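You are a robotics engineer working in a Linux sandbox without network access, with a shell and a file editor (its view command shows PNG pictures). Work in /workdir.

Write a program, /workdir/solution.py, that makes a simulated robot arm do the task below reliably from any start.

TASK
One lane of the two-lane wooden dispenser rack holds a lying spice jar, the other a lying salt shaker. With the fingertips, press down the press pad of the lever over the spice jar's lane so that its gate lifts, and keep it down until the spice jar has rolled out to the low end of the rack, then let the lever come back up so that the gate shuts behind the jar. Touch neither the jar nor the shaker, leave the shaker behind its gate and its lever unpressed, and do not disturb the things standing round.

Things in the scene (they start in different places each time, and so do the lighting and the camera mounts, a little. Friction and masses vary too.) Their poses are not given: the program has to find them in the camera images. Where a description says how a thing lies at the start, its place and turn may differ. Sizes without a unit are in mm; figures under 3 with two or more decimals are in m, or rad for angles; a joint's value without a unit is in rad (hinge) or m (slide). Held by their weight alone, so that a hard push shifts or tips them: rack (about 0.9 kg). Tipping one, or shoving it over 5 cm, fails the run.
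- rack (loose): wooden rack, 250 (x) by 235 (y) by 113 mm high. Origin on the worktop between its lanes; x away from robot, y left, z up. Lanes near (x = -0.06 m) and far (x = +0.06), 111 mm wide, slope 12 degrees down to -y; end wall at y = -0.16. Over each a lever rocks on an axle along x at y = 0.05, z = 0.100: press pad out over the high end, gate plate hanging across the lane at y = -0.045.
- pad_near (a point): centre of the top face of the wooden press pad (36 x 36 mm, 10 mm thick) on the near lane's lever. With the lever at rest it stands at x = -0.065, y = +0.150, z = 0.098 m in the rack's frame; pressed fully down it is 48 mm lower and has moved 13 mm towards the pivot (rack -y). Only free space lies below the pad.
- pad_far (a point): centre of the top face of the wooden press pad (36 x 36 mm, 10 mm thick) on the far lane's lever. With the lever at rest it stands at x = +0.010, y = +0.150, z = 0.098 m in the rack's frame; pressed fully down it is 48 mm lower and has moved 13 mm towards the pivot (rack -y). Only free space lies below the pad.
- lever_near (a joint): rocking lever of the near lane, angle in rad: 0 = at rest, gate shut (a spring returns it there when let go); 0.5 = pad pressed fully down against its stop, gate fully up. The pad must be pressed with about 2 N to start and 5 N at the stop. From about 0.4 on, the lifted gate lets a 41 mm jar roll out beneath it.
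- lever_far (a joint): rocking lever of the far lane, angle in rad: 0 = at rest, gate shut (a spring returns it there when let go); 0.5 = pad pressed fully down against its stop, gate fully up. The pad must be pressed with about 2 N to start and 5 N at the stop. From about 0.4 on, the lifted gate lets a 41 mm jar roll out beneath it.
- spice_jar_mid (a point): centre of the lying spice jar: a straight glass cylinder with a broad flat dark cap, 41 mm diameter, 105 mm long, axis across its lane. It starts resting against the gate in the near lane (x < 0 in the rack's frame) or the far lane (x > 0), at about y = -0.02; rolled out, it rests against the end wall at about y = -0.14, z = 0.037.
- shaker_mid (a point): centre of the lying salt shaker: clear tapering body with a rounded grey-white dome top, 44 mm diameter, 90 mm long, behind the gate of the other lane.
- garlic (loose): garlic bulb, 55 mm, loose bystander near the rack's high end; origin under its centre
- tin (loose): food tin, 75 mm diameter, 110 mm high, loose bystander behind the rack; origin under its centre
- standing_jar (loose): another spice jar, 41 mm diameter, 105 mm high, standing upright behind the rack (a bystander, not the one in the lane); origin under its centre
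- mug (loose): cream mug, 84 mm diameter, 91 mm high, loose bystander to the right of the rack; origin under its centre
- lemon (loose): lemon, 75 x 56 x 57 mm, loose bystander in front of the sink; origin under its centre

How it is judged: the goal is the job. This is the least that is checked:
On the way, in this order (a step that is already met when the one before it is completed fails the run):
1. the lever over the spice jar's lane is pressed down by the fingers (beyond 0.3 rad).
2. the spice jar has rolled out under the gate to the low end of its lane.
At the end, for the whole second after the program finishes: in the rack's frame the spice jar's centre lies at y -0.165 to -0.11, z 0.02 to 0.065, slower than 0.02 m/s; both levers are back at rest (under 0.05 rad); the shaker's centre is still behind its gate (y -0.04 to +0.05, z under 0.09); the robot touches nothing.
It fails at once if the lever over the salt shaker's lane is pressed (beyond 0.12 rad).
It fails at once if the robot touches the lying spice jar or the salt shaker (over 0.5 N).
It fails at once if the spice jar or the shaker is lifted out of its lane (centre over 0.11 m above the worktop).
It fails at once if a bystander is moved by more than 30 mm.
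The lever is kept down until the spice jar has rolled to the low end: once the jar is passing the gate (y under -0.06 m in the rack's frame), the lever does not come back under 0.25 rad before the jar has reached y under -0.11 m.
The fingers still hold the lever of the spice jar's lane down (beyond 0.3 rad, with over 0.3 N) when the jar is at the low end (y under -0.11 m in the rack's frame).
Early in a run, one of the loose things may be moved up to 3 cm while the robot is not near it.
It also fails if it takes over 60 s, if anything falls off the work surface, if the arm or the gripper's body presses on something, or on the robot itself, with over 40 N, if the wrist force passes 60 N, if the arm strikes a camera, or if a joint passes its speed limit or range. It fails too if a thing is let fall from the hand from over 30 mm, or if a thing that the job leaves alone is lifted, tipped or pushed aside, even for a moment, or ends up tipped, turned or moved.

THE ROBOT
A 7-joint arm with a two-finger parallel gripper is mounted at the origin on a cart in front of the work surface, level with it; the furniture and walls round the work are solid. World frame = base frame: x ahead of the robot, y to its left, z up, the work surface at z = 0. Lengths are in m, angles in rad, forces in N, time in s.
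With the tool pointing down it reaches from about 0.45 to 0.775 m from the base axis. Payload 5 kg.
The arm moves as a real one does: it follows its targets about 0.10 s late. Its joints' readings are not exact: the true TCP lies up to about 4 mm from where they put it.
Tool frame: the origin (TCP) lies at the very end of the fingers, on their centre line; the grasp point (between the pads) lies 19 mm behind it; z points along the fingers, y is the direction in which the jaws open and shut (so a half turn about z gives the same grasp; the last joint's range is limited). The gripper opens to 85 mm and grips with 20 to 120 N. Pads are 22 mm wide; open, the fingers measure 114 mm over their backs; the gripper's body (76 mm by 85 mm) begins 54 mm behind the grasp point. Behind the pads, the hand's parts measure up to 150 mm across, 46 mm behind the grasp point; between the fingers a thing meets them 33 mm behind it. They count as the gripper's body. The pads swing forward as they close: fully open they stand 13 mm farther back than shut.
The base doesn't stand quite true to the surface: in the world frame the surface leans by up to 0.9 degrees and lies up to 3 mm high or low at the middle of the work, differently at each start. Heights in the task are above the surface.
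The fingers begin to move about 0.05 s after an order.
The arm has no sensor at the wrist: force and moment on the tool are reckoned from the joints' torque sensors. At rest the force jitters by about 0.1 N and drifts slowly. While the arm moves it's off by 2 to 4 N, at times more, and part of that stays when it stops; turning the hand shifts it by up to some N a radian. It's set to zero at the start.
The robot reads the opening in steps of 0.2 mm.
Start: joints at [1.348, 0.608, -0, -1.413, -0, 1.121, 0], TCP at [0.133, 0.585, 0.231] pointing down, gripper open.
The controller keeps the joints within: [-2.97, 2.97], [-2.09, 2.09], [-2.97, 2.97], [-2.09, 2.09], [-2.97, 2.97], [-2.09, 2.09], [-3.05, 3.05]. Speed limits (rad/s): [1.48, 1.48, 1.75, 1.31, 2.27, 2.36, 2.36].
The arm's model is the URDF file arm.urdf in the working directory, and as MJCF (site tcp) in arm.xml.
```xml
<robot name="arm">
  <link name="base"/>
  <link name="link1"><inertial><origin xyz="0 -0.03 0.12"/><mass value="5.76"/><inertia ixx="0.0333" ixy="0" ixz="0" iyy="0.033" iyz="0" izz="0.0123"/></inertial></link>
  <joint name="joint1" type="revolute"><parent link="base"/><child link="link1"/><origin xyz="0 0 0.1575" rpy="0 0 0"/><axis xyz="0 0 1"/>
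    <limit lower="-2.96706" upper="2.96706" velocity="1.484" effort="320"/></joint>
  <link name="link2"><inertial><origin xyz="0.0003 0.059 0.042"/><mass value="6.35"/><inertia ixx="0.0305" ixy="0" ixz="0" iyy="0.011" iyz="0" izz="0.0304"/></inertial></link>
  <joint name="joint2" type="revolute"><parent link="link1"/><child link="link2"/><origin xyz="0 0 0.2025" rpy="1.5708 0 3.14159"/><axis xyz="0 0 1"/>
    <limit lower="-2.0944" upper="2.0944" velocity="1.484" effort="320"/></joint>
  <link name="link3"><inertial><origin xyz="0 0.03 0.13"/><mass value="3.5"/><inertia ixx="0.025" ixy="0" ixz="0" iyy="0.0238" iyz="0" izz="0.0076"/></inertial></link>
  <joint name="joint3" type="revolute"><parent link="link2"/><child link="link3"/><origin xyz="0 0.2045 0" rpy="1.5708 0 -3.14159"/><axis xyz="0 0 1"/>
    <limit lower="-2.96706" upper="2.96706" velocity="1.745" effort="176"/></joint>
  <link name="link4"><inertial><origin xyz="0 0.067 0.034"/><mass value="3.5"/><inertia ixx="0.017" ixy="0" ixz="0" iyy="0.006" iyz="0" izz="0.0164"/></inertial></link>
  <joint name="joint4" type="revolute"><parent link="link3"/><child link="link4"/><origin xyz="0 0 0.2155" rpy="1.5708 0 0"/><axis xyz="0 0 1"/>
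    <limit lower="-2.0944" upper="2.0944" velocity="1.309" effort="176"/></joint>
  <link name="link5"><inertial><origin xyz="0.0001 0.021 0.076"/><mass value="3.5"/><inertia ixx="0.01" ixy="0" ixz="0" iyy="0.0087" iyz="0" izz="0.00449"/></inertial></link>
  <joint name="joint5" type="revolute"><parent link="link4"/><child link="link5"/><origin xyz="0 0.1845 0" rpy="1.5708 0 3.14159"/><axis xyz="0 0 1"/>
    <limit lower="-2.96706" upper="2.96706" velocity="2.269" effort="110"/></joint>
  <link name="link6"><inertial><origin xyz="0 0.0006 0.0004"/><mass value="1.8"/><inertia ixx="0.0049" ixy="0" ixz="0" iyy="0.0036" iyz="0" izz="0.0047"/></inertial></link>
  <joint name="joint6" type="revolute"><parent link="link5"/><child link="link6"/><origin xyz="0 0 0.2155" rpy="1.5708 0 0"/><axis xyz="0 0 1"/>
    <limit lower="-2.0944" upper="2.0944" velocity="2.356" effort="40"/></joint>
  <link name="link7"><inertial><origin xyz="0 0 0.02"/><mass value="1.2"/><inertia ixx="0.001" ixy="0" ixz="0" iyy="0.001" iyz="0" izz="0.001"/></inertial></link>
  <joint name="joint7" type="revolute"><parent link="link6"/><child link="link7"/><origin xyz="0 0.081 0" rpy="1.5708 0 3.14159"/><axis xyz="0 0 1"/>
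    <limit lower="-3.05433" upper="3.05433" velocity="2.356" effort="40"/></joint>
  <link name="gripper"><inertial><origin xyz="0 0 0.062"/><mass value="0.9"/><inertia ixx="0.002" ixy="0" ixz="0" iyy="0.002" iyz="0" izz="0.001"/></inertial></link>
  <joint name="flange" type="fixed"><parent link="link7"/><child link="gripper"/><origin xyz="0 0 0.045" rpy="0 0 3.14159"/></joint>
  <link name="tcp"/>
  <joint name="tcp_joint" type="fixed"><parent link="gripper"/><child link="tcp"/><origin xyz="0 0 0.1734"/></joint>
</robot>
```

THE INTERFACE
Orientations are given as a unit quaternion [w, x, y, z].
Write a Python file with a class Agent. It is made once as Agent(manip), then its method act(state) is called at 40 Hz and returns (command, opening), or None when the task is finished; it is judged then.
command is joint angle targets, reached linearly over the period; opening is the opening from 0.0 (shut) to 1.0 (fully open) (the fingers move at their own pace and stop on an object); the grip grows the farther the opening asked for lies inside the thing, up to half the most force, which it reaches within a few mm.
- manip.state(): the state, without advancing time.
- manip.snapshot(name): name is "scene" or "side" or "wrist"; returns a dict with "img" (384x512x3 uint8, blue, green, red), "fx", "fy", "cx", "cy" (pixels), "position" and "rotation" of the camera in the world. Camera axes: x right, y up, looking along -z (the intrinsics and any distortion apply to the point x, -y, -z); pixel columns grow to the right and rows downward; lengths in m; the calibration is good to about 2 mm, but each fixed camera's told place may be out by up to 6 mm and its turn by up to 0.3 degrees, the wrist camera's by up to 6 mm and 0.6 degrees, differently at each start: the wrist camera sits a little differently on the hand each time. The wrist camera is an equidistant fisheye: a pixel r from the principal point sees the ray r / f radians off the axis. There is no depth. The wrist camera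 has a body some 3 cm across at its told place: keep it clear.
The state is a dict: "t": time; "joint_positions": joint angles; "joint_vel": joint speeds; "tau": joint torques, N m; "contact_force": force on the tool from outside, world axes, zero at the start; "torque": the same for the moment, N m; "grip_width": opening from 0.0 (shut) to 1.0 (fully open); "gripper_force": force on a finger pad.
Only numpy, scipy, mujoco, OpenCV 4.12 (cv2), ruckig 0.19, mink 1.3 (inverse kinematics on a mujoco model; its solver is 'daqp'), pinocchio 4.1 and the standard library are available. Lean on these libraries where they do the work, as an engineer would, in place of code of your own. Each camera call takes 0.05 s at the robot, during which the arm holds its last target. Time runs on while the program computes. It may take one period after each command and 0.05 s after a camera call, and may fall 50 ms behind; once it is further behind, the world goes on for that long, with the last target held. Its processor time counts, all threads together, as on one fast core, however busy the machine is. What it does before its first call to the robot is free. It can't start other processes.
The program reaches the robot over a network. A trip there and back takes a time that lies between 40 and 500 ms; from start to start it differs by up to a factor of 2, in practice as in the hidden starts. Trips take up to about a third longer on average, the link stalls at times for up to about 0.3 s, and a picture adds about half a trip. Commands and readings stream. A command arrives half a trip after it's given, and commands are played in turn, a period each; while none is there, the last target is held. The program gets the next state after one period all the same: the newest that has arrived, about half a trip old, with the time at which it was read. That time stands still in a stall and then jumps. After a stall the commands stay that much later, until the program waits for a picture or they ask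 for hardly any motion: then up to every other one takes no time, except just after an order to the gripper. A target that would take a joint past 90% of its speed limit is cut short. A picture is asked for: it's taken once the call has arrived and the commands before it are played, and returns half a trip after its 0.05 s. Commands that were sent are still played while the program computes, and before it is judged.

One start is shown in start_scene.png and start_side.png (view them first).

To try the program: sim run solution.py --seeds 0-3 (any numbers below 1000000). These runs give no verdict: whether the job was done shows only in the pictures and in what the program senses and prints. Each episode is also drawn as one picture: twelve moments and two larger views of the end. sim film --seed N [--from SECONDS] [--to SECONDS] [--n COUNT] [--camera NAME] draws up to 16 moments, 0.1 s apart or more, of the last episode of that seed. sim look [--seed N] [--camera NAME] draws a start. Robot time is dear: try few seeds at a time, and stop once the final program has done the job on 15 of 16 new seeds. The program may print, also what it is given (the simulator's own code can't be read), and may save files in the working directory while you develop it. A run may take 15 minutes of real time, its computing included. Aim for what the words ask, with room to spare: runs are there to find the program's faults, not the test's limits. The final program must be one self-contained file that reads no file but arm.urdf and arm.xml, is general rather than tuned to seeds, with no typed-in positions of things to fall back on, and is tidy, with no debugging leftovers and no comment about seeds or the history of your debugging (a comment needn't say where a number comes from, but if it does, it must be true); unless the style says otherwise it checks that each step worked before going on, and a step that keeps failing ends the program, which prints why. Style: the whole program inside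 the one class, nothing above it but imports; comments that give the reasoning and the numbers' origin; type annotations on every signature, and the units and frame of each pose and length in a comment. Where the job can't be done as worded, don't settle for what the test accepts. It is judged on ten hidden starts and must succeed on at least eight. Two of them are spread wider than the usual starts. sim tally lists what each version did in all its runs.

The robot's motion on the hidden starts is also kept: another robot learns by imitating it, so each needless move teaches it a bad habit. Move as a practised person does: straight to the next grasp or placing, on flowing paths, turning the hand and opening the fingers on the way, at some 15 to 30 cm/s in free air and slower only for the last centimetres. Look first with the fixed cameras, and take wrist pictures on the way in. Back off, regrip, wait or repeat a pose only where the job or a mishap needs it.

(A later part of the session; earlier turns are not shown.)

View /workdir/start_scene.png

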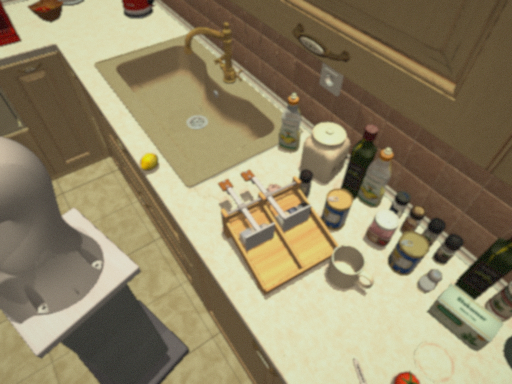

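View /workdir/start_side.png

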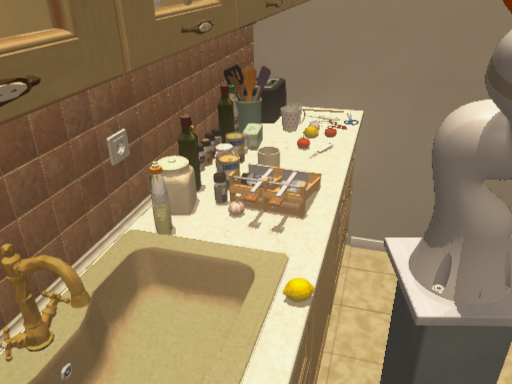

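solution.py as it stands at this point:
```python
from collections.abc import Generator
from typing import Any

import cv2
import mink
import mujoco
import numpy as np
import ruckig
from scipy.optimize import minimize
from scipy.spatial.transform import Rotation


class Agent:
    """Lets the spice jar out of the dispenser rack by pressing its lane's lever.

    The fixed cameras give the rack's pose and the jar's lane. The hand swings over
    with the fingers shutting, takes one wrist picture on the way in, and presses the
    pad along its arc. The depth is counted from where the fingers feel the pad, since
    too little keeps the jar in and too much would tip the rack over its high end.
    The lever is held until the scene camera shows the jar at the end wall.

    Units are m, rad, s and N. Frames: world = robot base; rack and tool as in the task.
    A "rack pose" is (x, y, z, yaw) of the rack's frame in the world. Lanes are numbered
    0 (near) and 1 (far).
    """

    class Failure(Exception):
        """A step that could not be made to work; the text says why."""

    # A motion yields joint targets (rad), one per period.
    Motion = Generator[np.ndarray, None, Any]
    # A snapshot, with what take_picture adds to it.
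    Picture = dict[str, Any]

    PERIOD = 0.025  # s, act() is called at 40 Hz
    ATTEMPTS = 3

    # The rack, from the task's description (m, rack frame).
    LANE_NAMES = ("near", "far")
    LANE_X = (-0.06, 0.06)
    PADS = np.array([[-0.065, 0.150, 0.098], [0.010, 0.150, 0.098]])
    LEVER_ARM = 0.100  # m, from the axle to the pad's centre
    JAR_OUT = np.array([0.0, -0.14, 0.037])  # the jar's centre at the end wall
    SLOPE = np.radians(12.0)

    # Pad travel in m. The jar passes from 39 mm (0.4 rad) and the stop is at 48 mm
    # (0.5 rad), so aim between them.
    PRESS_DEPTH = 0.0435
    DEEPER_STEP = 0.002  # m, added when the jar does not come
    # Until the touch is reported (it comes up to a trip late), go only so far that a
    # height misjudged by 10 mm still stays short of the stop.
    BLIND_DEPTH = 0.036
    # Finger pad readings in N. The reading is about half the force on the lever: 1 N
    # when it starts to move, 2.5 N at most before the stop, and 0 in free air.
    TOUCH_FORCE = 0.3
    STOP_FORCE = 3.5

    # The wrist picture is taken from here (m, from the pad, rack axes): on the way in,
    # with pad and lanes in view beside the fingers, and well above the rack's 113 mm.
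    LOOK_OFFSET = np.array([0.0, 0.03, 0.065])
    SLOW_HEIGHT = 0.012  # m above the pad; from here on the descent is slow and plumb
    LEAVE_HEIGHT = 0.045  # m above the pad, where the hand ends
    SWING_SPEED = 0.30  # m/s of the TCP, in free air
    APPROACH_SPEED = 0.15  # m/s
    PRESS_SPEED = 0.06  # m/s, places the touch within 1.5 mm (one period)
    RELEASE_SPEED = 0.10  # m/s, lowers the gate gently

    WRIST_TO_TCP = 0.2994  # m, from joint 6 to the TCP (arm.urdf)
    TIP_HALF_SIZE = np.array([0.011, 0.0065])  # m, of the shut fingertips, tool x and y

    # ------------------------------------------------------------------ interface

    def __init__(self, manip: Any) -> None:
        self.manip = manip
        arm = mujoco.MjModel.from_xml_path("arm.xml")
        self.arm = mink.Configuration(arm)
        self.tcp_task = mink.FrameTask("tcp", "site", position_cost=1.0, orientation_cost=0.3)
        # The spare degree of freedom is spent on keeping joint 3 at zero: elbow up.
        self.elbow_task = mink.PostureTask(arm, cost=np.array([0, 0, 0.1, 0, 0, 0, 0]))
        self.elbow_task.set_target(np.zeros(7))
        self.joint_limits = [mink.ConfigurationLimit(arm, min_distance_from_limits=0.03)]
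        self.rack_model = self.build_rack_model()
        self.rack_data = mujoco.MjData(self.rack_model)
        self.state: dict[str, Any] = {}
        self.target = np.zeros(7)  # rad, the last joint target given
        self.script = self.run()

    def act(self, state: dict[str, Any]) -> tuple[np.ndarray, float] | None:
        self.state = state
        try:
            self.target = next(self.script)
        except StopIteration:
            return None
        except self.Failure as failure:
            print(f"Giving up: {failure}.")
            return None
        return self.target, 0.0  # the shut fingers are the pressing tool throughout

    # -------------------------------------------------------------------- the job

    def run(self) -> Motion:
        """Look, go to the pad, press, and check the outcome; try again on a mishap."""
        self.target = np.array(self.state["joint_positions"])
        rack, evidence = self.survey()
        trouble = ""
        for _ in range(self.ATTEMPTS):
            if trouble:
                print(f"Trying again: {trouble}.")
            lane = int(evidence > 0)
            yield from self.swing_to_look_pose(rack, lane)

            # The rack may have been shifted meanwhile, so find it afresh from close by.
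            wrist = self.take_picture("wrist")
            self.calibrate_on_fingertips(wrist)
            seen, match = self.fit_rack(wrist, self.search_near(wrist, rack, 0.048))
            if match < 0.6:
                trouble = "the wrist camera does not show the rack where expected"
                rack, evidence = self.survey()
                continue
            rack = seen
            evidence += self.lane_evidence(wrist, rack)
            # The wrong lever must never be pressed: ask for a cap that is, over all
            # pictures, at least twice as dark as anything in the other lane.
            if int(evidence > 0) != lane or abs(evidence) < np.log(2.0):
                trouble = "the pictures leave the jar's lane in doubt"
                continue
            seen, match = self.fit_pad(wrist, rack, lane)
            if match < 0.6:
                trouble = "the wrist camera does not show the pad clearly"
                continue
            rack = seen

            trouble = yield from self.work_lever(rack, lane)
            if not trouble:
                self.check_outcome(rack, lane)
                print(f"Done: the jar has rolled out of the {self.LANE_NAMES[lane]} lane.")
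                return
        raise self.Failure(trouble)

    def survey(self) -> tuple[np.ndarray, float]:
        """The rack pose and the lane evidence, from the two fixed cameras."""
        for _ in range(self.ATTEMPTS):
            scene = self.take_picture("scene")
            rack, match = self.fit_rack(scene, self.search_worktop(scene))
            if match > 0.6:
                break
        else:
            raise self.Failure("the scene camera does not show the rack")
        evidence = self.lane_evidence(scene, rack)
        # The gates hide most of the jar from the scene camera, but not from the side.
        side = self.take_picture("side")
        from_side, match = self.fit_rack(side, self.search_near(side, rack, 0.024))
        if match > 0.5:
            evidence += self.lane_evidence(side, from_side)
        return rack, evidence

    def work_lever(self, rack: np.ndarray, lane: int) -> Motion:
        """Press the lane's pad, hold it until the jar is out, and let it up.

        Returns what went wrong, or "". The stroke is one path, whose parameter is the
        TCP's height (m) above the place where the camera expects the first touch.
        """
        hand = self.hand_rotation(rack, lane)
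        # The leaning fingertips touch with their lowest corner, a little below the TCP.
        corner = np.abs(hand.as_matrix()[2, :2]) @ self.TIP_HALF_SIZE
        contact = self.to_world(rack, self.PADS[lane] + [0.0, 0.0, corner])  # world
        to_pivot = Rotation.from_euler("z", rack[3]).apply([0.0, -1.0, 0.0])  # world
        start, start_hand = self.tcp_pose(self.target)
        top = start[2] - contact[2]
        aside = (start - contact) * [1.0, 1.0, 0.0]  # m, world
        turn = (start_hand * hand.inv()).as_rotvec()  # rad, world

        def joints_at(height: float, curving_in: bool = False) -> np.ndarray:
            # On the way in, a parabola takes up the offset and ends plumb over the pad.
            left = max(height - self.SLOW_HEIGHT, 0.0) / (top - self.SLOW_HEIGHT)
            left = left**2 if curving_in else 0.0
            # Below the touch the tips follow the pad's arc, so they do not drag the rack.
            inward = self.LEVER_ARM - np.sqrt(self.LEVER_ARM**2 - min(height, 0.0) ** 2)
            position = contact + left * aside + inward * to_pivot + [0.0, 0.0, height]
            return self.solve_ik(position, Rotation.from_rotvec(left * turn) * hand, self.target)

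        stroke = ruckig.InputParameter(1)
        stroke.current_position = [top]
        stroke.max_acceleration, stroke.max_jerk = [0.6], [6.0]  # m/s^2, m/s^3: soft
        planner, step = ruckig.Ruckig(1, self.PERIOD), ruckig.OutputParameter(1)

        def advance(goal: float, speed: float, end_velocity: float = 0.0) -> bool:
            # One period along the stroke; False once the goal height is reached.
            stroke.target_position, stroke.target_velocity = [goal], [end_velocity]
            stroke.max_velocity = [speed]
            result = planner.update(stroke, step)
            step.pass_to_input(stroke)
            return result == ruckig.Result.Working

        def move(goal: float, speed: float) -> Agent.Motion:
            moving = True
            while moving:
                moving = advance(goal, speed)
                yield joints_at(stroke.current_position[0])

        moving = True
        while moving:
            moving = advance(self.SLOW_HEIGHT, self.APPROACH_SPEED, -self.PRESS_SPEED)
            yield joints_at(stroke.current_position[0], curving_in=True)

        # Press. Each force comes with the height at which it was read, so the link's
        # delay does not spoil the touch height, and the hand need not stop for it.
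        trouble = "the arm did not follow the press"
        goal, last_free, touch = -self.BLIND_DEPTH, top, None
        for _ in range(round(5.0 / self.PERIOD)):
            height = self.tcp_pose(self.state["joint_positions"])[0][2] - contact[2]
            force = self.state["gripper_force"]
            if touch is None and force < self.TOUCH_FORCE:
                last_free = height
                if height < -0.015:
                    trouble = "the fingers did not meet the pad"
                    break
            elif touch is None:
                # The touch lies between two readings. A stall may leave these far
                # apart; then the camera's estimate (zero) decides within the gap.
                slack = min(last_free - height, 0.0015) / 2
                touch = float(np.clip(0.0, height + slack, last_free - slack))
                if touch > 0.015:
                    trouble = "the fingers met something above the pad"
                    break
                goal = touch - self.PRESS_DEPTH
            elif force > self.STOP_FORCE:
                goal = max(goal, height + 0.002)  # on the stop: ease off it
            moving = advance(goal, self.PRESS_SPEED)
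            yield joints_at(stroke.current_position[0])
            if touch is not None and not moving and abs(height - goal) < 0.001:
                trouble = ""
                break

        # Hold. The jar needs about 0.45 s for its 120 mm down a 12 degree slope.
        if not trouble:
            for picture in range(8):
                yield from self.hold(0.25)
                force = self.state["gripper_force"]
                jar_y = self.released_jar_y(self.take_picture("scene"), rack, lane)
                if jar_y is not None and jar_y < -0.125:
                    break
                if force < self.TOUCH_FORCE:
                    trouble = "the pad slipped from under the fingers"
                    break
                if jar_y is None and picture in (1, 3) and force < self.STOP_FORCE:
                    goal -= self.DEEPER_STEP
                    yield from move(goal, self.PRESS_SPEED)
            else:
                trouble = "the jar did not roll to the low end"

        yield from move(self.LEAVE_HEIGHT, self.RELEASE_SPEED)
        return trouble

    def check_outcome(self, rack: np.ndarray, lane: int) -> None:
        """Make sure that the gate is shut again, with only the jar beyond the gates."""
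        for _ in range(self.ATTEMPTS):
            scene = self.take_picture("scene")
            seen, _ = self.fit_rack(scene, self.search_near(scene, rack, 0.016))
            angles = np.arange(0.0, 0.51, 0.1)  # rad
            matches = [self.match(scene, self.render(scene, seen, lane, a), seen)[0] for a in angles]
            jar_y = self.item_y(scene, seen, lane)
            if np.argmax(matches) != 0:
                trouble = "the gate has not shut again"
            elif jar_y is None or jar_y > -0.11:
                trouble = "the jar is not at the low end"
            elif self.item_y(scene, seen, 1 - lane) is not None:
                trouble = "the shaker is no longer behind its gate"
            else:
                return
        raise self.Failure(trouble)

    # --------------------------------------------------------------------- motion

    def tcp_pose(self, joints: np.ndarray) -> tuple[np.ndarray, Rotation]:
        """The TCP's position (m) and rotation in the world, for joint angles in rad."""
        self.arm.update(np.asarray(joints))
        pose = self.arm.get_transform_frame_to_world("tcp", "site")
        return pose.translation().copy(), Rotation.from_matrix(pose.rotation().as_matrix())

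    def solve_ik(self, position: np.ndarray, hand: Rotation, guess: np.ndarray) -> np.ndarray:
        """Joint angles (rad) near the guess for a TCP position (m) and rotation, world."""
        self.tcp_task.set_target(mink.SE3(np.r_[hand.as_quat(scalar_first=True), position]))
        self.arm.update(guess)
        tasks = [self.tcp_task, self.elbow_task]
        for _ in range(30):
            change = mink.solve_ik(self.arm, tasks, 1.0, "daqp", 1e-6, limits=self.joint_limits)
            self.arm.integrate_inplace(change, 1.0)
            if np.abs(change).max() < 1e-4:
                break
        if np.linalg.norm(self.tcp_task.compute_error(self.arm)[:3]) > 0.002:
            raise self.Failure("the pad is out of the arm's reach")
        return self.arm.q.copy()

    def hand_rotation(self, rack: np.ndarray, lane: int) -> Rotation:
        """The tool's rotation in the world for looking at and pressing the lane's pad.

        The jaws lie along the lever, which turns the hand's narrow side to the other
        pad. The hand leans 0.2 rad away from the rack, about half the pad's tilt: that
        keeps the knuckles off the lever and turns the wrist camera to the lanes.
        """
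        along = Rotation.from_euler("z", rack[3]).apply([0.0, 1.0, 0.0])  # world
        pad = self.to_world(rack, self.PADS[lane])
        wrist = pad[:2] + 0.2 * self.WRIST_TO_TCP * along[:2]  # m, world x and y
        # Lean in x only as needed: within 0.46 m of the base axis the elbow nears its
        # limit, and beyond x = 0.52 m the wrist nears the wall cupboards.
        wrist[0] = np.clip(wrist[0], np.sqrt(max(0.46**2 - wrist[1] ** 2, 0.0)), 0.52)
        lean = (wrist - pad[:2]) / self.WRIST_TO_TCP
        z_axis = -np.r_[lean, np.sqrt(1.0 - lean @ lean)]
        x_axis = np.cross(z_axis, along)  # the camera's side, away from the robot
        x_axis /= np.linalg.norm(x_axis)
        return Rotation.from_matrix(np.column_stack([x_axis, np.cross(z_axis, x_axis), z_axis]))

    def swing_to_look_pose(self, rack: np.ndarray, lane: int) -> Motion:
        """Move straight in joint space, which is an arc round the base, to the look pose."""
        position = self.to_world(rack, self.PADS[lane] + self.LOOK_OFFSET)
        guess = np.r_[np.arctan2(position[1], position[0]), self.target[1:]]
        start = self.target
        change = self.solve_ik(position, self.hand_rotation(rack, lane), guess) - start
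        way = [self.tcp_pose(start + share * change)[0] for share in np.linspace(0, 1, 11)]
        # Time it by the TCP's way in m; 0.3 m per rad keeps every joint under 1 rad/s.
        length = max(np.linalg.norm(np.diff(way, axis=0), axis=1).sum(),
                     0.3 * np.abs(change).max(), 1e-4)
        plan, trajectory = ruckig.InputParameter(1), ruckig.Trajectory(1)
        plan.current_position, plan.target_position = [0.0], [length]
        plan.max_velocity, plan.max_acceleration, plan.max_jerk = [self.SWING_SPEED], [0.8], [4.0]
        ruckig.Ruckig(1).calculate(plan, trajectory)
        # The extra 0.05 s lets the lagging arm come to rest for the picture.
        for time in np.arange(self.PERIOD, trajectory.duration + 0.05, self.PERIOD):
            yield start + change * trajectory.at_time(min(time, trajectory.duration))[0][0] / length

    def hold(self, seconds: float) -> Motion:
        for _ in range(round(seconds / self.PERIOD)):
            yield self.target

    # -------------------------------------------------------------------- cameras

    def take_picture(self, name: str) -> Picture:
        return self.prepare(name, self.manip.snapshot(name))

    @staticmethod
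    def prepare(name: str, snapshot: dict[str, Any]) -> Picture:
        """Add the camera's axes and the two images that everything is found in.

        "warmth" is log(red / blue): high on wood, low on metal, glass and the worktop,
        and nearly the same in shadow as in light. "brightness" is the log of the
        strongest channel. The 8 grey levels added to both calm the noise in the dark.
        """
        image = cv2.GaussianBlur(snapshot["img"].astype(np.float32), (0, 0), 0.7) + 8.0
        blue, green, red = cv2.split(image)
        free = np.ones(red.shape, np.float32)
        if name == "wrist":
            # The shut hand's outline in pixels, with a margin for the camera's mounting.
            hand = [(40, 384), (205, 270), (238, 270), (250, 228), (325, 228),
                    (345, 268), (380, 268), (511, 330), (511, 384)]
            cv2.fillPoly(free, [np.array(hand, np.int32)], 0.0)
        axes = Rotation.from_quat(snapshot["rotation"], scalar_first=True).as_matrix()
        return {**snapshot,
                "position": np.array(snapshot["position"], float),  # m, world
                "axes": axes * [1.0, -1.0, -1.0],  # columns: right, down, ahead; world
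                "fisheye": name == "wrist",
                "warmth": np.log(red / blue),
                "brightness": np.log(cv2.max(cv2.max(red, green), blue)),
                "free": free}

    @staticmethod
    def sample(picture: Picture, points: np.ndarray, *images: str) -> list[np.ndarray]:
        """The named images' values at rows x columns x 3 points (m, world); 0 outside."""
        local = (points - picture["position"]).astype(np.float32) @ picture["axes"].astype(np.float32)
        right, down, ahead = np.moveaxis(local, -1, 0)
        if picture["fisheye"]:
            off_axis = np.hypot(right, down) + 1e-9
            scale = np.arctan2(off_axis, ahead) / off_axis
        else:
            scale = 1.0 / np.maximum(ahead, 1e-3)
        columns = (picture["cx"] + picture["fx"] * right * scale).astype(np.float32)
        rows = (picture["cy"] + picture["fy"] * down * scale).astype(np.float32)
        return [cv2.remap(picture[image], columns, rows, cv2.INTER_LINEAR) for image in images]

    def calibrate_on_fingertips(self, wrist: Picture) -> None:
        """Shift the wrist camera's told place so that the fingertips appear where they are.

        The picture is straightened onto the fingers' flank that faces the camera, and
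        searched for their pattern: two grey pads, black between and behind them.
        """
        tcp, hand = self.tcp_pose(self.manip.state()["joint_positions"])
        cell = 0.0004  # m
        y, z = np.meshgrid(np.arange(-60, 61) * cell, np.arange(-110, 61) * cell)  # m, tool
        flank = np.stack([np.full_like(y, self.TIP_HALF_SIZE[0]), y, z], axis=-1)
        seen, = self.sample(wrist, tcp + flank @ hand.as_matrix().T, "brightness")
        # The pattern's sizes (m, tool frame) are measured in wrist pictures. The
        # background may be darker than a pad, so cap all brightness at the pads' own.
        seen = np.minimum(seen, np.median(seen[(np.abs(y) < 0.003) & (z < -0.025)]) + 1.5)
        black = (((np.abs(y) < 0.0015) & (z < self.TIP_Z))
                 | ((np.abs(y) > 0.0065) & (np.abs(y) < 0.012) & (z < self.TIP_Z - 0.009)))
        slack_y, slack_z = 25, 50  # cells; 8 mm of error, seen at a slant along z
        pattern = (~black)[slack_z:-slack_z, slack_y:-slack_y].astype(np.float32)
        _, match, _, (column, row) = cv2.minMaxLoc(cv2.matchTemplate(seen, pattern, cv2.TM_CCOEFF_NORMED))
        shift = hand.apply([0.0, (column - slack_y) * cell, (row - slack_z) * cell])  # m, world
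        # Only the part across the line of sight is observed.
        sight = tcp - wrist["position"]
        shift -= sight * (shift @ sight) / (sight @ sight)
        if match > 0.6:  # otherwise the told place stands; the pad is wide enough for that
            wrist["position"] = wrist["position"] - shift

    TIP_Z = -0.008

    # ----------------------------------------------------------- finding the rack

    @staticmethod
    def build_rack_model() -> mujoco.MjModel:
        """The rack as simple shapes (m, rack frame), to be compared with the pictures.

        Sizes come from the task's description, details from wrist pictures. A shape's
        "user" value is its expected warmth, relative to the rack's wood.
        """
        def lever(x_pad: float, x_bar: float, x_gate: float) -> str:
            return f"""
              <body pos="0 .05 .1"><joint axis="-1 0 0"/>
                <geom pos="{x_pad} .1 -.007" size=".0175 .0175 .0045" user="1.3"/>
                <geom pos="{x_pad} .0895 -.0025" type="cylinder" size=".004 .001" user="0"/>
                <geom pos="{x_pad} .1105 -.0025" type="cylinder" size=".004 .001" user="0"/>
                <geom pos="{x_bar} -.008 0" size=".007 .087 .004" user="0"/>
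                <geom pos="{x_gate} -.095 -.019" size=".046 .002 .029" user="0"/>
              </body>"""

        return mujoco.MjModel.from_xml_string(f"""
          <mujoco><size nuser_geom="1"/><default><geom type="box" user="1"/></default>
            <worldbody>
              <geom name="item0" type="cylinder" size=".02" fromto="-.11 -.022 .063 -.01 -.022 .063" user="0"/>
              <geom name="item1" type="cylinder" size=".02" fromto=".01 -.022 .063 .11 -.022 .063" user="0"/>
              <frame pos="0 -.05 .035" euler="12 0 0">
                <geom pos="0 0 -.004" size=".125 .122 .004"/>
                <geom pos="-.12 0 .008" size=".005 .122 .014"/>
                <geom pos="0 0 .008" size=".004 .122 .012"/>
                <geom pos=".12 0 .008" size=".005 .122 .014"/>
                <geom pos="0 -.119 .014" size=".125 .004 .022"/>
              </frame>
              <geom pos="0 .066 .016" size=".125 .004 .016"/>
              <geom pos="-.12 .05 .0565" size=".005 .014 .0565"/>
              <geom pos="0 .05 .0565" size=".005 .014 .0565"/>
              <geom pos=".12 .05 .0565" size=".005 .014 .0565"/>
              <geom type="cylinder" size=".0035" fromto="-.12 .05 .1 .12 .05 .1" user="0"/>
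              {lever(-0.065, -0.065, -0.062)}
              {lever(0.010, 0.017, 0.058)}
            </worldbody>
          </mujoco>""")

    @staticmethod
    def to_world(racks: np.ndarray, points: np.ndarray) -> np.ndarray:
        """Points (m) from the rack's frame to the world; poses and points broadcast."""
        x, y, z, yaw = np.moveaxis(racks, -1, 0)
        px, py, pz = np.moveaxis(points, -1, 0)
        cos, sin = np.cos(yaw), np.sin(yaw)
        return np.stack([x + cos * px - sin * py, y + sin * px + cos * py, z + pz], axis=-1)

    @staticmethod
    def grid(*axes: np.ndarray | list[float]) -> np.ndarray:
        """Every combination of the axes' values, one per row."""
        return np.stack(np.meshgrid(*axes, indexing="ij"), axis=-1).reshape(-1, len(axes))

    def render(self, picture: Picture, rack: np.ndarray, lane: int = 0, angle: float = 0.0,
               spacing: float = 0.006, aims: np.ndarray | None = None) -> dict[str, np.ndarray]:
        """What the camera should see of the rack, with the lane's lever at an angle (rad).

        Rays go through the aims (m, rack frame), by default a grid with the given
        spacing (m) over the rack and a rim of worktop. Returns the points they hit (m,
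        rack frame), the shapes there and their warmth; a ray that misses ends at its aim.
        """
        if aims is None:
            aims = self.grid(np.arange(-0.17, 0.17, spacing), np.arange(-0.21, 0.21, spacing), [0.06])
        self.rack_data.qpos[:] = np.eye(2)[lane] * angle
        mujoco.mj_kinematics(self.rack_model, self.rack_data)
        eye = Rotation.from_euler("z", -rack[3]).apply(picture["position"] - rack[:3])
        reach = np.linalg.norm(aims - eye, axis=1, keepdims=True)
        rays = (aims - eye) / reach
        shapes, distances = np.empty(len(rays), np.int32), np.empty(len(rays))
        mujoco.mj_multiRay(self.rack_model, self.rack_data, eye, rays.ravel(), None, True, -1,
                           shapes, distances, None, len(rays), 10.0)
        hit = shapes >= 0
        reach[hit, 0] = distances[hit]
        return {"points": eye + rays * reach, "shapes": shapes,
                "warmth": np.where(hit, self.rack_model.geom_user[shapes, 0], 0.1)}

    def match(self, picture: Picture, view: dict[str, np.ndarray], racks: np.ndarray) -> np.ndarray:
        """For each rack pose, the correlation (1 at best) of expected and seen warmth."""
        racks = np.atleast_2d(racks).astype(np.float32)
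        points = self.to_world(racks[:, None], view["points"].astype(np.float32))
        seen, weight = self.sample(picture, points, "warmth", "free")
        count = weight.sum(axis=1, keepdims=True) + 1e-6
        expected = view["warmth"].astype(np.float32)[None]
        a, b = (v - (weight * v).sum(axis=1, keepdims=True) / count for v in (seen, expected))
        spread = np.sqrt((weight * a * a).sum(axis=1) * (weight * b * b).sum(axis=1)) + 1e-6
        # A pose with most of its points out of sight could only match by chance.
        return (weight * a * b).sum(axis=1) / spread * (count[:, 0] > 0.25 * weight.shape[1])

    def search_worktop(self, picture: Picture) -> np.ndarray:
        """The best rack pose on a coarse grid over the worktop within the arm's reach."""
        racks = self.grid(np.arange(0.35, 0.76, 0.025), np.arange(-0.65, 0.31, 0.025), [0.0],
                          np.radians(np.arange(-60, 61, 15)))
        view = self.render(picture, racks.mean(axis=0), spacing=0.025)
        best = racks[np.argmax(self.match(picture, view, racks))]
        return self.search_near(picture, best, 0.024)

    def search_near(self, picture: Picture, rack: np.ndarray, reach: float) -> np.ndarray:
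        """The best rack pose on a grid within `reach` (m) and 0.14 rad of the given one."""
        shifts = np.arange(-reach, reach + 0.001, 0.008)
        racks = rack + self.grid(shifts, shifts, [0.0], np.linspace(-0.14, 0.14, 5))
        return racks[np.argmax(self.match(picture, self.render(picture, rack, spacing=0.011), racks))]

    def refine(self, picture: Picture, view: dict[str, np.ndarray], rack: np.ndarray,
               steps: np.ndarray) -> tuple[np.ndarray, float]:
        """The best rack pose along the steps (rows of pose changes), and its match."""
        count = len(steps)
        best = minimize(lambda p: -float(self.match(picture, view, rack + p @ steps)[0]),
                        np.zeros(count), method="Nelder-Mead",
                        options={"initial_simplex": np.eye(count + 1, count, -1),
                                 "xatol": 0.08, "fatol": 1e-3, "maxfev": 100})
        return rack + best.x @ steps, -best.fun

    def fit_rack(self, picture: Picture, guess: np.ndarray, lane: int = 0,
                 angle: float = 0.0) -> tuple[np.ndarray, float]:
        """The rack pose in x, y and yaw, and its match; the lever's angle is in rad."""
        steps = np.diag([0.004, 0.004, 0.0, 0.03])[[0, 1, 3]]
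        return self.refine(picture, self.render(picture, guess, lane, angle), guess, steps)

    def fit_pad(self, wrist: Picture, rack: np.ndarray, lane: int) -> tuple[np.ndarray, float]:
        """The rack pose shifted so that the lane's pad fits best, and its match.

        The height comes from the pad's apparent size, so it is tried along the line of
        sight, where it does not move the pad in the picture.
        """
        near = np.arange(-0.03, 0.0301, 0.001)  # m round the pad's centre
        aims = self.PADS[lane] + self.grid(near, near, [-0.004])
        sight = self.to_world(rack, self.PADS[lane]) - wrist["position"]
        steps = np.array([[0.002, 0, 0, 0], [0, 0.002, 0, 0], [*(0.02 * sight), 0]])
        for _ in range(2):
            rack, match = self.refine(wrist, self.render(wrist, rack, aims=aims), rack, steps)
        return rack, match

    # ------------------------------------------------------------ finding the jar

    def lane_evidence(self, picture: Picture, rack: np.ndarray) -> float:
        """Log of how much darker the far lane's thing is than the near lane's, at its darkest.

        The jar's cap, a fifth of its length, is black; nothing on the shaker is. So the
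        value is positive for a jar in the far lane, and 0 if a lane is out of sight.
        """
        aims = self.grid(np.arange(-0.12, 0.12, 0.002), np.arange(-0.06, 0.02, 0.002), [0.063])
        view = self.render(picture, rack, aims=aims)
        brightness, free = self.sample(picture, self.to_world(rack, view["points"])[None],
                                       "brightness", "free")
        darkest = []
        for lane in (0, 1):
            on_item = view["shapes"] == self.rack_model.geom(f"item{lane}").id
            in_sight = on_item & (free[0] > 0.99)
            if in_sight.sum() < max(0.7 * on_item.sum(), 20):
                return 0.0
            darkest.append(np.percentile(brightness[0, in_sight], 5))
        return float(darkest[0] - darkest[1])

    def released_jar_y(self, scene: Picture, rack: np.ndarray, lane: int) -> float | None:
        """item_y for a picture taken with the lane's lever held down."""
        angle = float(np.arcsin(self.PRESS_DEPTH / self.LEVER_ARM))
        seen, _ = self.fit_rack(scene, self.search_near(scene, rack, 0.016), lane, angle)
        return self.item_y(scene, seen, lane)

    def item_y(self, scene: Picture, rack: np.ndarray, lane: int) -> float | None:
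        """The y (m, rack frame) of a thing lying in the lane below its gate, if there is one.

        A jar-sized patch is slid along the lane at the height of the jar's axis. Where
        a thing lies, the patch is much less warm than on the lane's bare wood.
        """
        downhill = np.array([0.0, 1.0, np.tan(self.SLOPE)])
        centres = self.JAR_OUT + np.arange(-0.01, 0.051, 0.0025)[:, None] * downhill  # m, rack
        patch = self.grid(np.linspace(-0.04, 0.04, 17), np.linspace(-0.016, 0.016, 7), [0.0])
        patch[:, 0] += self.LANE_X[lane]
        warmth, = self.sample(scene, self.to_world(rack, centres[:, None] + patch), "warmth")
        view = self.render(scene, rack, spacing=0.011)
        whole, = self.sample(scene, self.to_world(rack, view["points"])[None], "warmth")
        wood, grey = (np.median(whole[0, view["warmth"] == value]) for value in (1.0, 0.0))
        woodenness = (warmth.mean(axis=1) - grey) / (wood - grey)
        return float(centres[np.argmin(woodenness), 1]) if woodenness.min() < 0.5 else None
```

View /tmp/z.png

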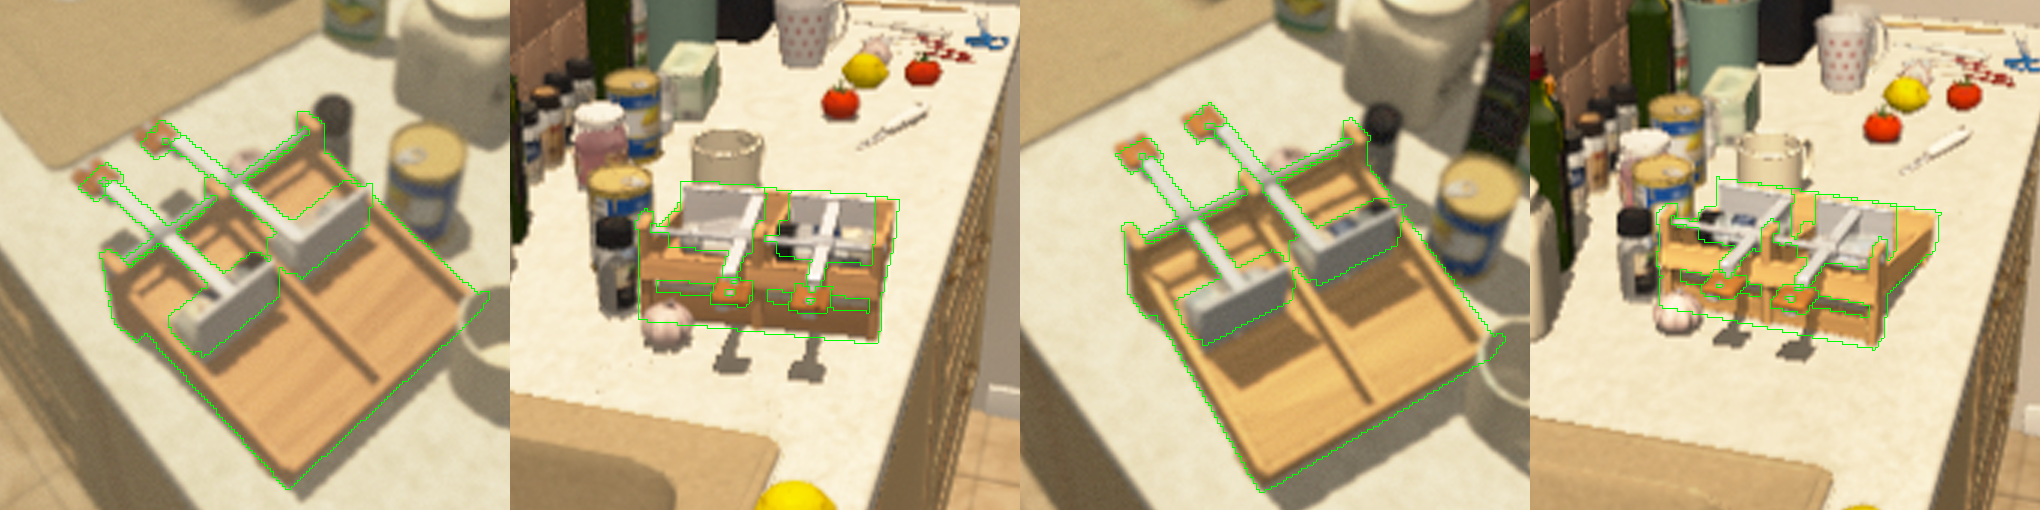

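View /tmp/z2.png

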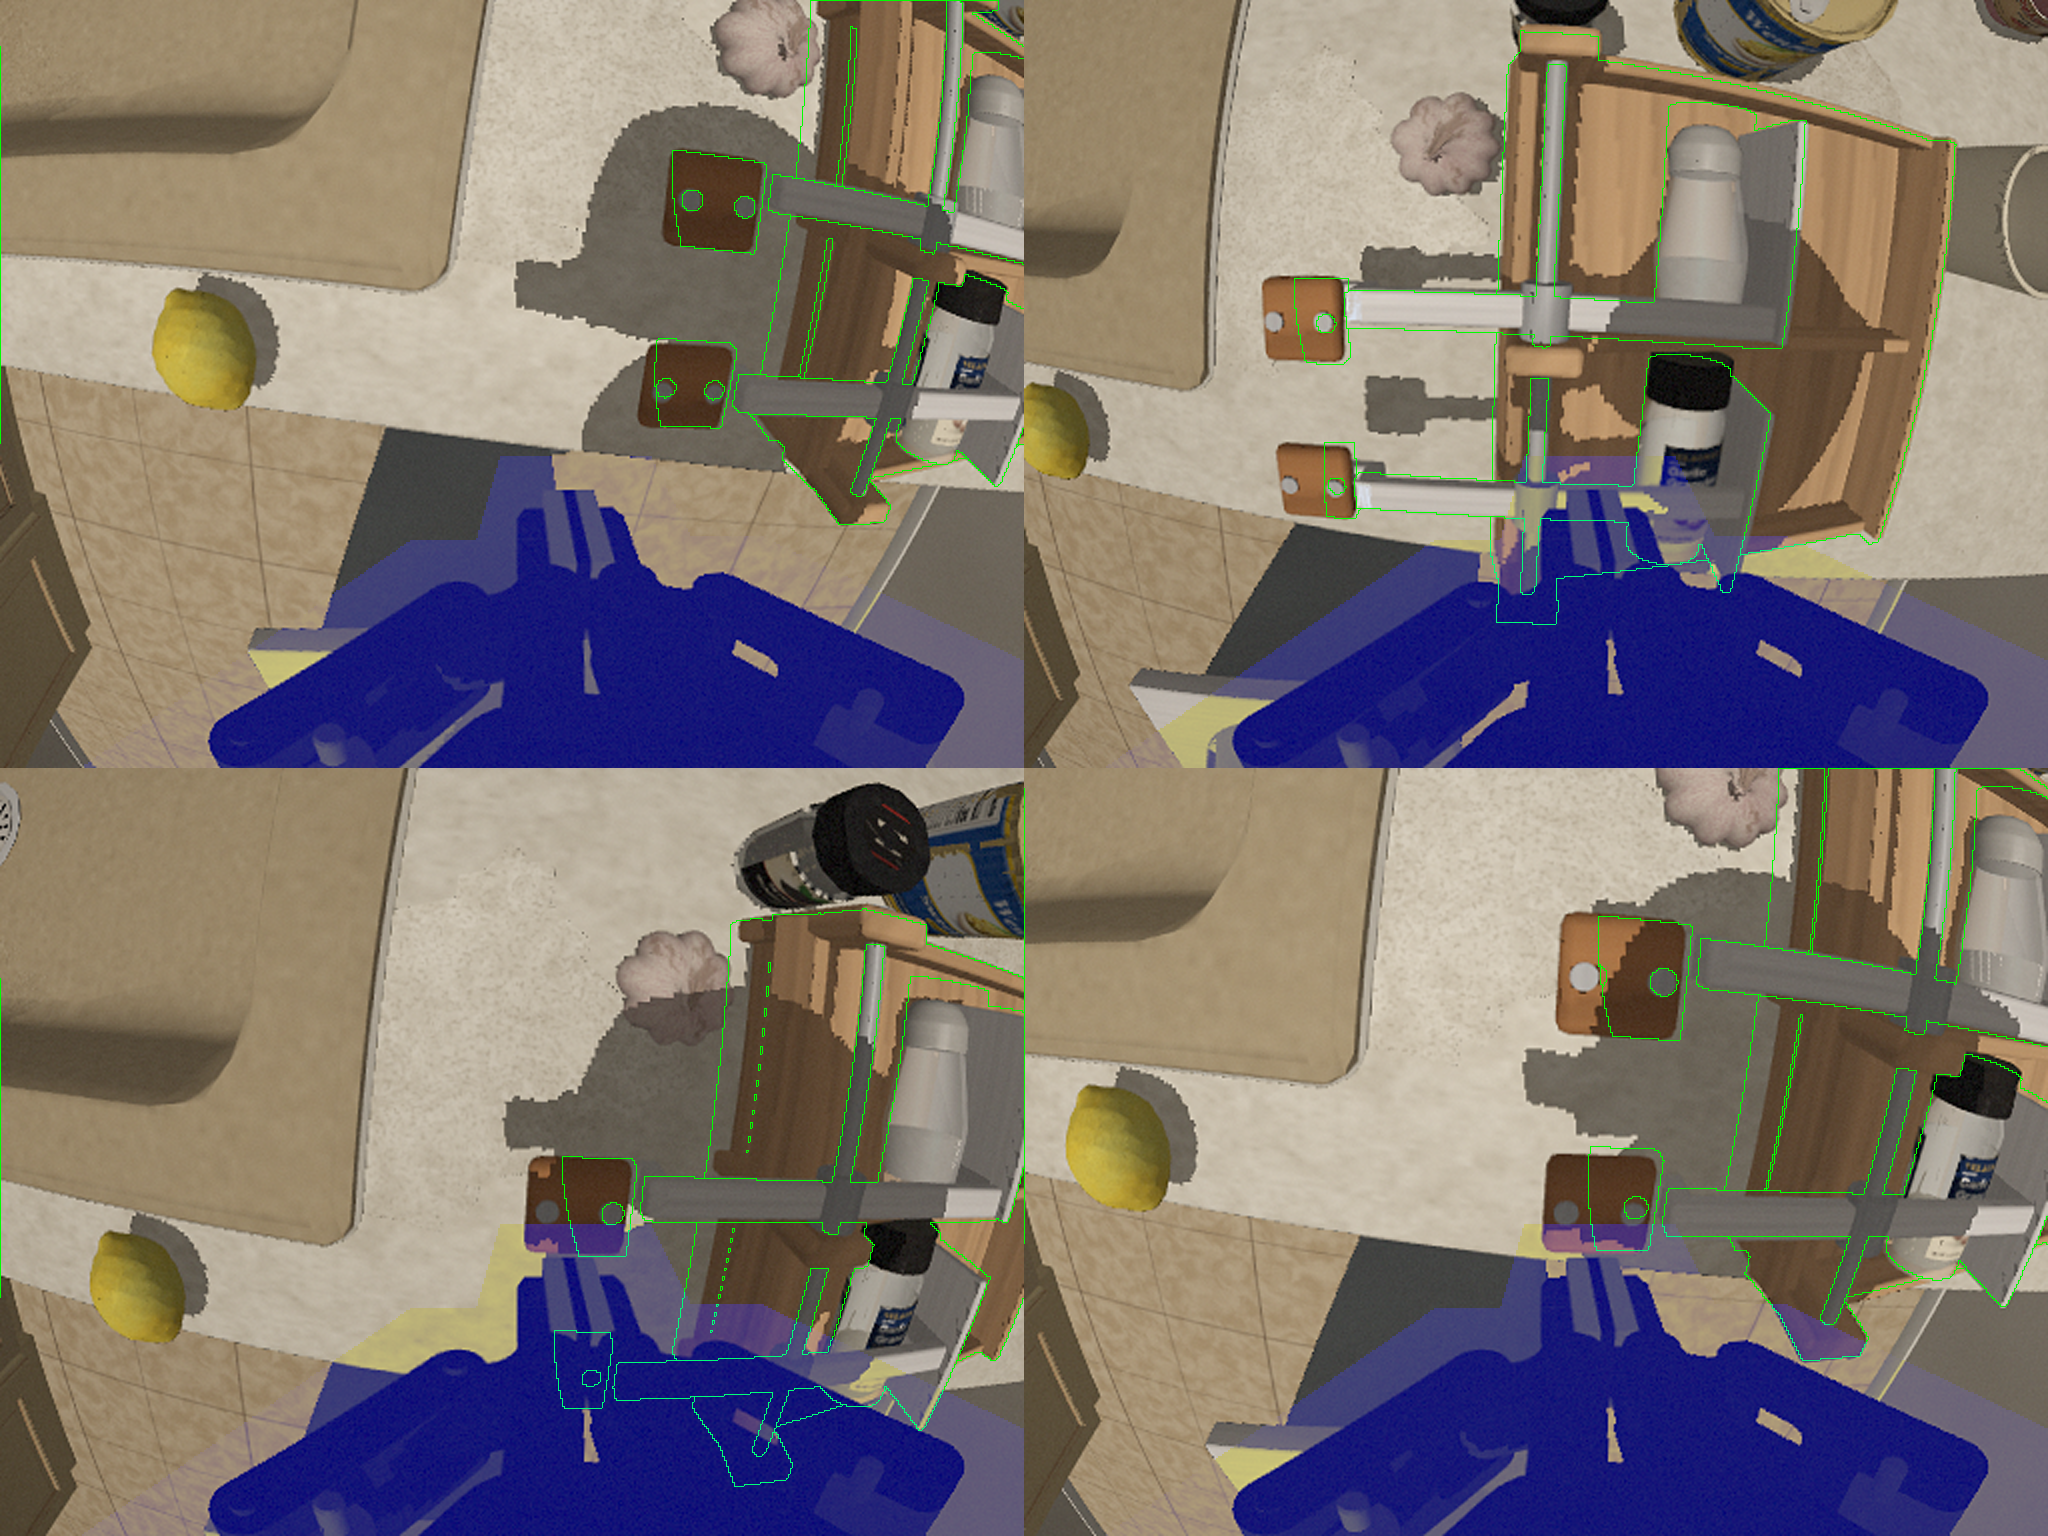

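```bash
cd /workdir; python - <<'E'
s=open('solution.py').read()
a=s.index('                <geom pos="{x_pad} .1 -.007"');b=s.index('              </body>"""')
s=s[:a]+'''                <body pos="{x_pad} .1 -.007">
                  <geom size=".0175 .0175 .0045" user="1.3"/>
                  <geom pos="0 -.0105 .0045" type="cylinder" size=".004 .001" user="0"/>
                  <geom pos="0 .0105 .0045" type="cylinder" size=".004 .001" user="0"/>
                </body>
                <body pos="{x_bar} -.008 0"><geom size=".007 .087 .004" user="0"/></body>
                <body pos="{x_gate} -.095 -.019"><geom size=".046 .002 .029" user="0"/></body>
'''+s[b:]
s=s.replace('<geom pos="0 .066 .016" size=".125 .004 .016"/>','<geom pos="0 .052 .018" size=".125 .004 .014"/>')
open('solution.py','w').write(s)
E
cat >> off.py <<'E'
    import mujoco
    p=A.prepare('wrist',d['pics'][0][1])
    for ang in (0,.45):
        v=A.render(p,r0,0,ang,spacing=.002);eye=R.from_euler('z',-r0[3]).apply(p['position']-r0[:3]);g=np.zeros(1,'i4');bad=0
        for P,sh in zip(v['points'],v['shapes']):
            mujoco.mj_ray(A.rack_model,A.rack_data,eye,P-eye,None,1,-1,g);bad+=g[0]!=sh
        print('mismatch',bad,len(v['shapes']))
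E
OMP_NUM_THREADS=1 python off.py
cat > mkdbg.py <<'E'
# development wrapper: the solution plus logging
s=open('solution.py').read()
s+='''

import pickle, time as _t
_Base=Agent
class Agent(_Base):
    def __init__(s,m):
        super().__init__(m); s.L=dict(log=[],pics=[]); np.set_printoptions(precision=4,suppress=True)
    def take_picture(s,n):
        c=s.manip.snapshot(n); s.L['pics'].append((n,c,s.manip.state())); return s.prepare(n,c)
    def act(s,st):
        r=super().act(st); s.L['log'].append((st,s.target))
        if r is None:
            k=int(abs(s.L['pics'][0][1]['position'][0])*1e6); print('file',k); pickle.dump(s.L,open('/workdir/data/r%d.pkl'%k,'wb'))
            f=np.array([x[0]['gripper_force'] for x in s.L['log']]); z=np.array([s.tcp_pose(x[0]['joint_positions'])[0][2] for x in s.L['log']])
            if (f>.3).any(): i=np.argmax(f>.3); print('touch z %.4f..%.4f f0 %.2f depth %.4f fmax %.2f fbottom %.2f'%(z[i-1],z[i],f[i],z[i-1:i+1].mean()-z.min(),f.max(),f[z.argmin()]), 'q4max %.2f'%max(abs(x[1][3]) for x in s.L['log']))
        return r
    def calibrate_on_fingertips(s,w):
        p=w['position'].copy(); super().calibrate_on_fingertips(w); print('cal',s.tcp_pose(s.target)[1].inv().apply(w['position']-p))
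    def fit_rack(s,*a):
        r=super().fit_rack(*a); print('t%.2f rack'%s.manip.state()['t'],r[0],'%.2f'%r[1]); return r
    def fit_pad(s,w,r,l):
        r=super().fit_pad(w,r,l); print('pad',r[0],s.to_world(r[0],s.PADS[l]),'%.2f'%r[1],'corner %.4f'%(np.abs(s.hand_rotation(r[0],l).as_matrix()[2,:2])@s.TIP_HALF_SIZE)); s.L['rack']=r[0]; s.L['lane']=l; return r
    def lane_evidence(s,*a):
        r=super().lane_evidence(*a); print('  ev %.2f'%r); return r
    def item_y(s,*a):
        r=super().item_y(*a); print('  y',r); return r
'''
open('dbg.py','w').write(s)
E
python mkdbg.py
```

```text
0 [ 0.4453 -0.3203  0.     -0.1612] 0.88 -0.31 [ 0.4424 -0.3108  0.     -0.1621] 0.87 -0.93 t 0.50 0.04 None None
1 [ 0.4826 -0.3689  0.     -0.2686] 0.91 0.52 [ 0.4777 -0.371   0.     -0.2752] 0.89 0.93 t 0.17 0.04 None None
2 [ 0.4715 -0.3826  0.     -0.3558] 0.89 0.49 [ 0.4827 -0.3643  0.     -0.3611] 0.88 0.93 t 0.16 0.04 None None
3 [ 0.4607 -0.4026  0.     -0.2328] 0.90 0.57 [ 0.4602 -0.4048  0.     -0.2482] 0.88 1.00 t 0.14 0.04 None None
4 [ 0.4717 -0.3072  0.     -0.2623] 0.87 -0.31 [ 0.4752 -0.3075  0.     -0.2629] 0.86 -0.45 t 0.18 0.04 None None
5 [ 0.447  -0.2464  0.     -0.3068] 0.82 -0.25 [ 0.445  -0.2455  0.     -0.3139] 0.83 -0.67 t 0.17 0.04 None None
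6 [ 0.4764 -0.2975  0.     -0.2879] 0.88 -0.35 [ 0.4688 -0.3054  0.     -0.2973] 0.88 -0.86 t 0.15 0.04 None None
7 [ 0.4421 -0.2549  0.     -0.3253] 0.85 0.09 [ 0.4454 -0.2579  0.     -0.3262] 0.85 0.65 t 0.17 0.04 None None
0 [ 0.003   0.0006 -0.0022] [ 0.4405 -0.3255  0.     -0.1703] 0.8894979357719421 -1.0132765769958496 [(array([ 0.3965, -0.168 ,  0.0903]), np.float64(0.95)), (array([ 0.4762, -0.1797,  0.0964]), np.float64(0.95))] 0.19656955600000003
1 [ 0.0033  0.0006 -0.0019] [ 0.4408 -0.3231  0.     -0.169 ] 0.8474255204200745 0.0 [(array([ 0.396 , -0.1578,  0.0879]), np.float64(0.92)), (array([ 0.4766, -0.1746,  0.0946]), np.float64(0.94))] 0.17236873700000022
2 [ 0.0031  0.0006 -0.0018] [ 0.4418 -0.3256  0.     -0.1707] 0.8658826947212219 -1.1476597785949707 [(array([ 0.4005, -0.1473,  0.0862]), np.float64(0.92)), (array([ 0.4791, -0.1754,  0.1015]), np.float64(0.87))] 0.1969699359999999
3 [ 0.0033  0.0006 -0.0019] [ 0.4401 -0.3258  0.     -0.166 ] 0.8168572187423706 -1.59503173828125 [(array([ 0.4008, -0.1671,  0.098 ]), np.float64(0.0)), (array([ 0.4749, -0.1774,  0.0994]), np.float64(0.96))] 0.16795588800000028
4 [ 0.003   0.0006 -0.0022] [ 0.4409 -0.3267  0.     -0.17  ] 0.8409333229064941 -1.3532042503356934 [(array([ 0.4001, -0.1655,  0.0999]), np.float64(0.95)), (array([ 0.4772, -0.1785,  0.1009]), np.float64(0.96))] 0.16938129899999943
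5 None 0.025668793000000356
8 -0.14250000000000002 0.031725553999999434
11 -0.14250000000000002 0.026770598999999784
mismatch 0 35700
mismatch 0 35700
```

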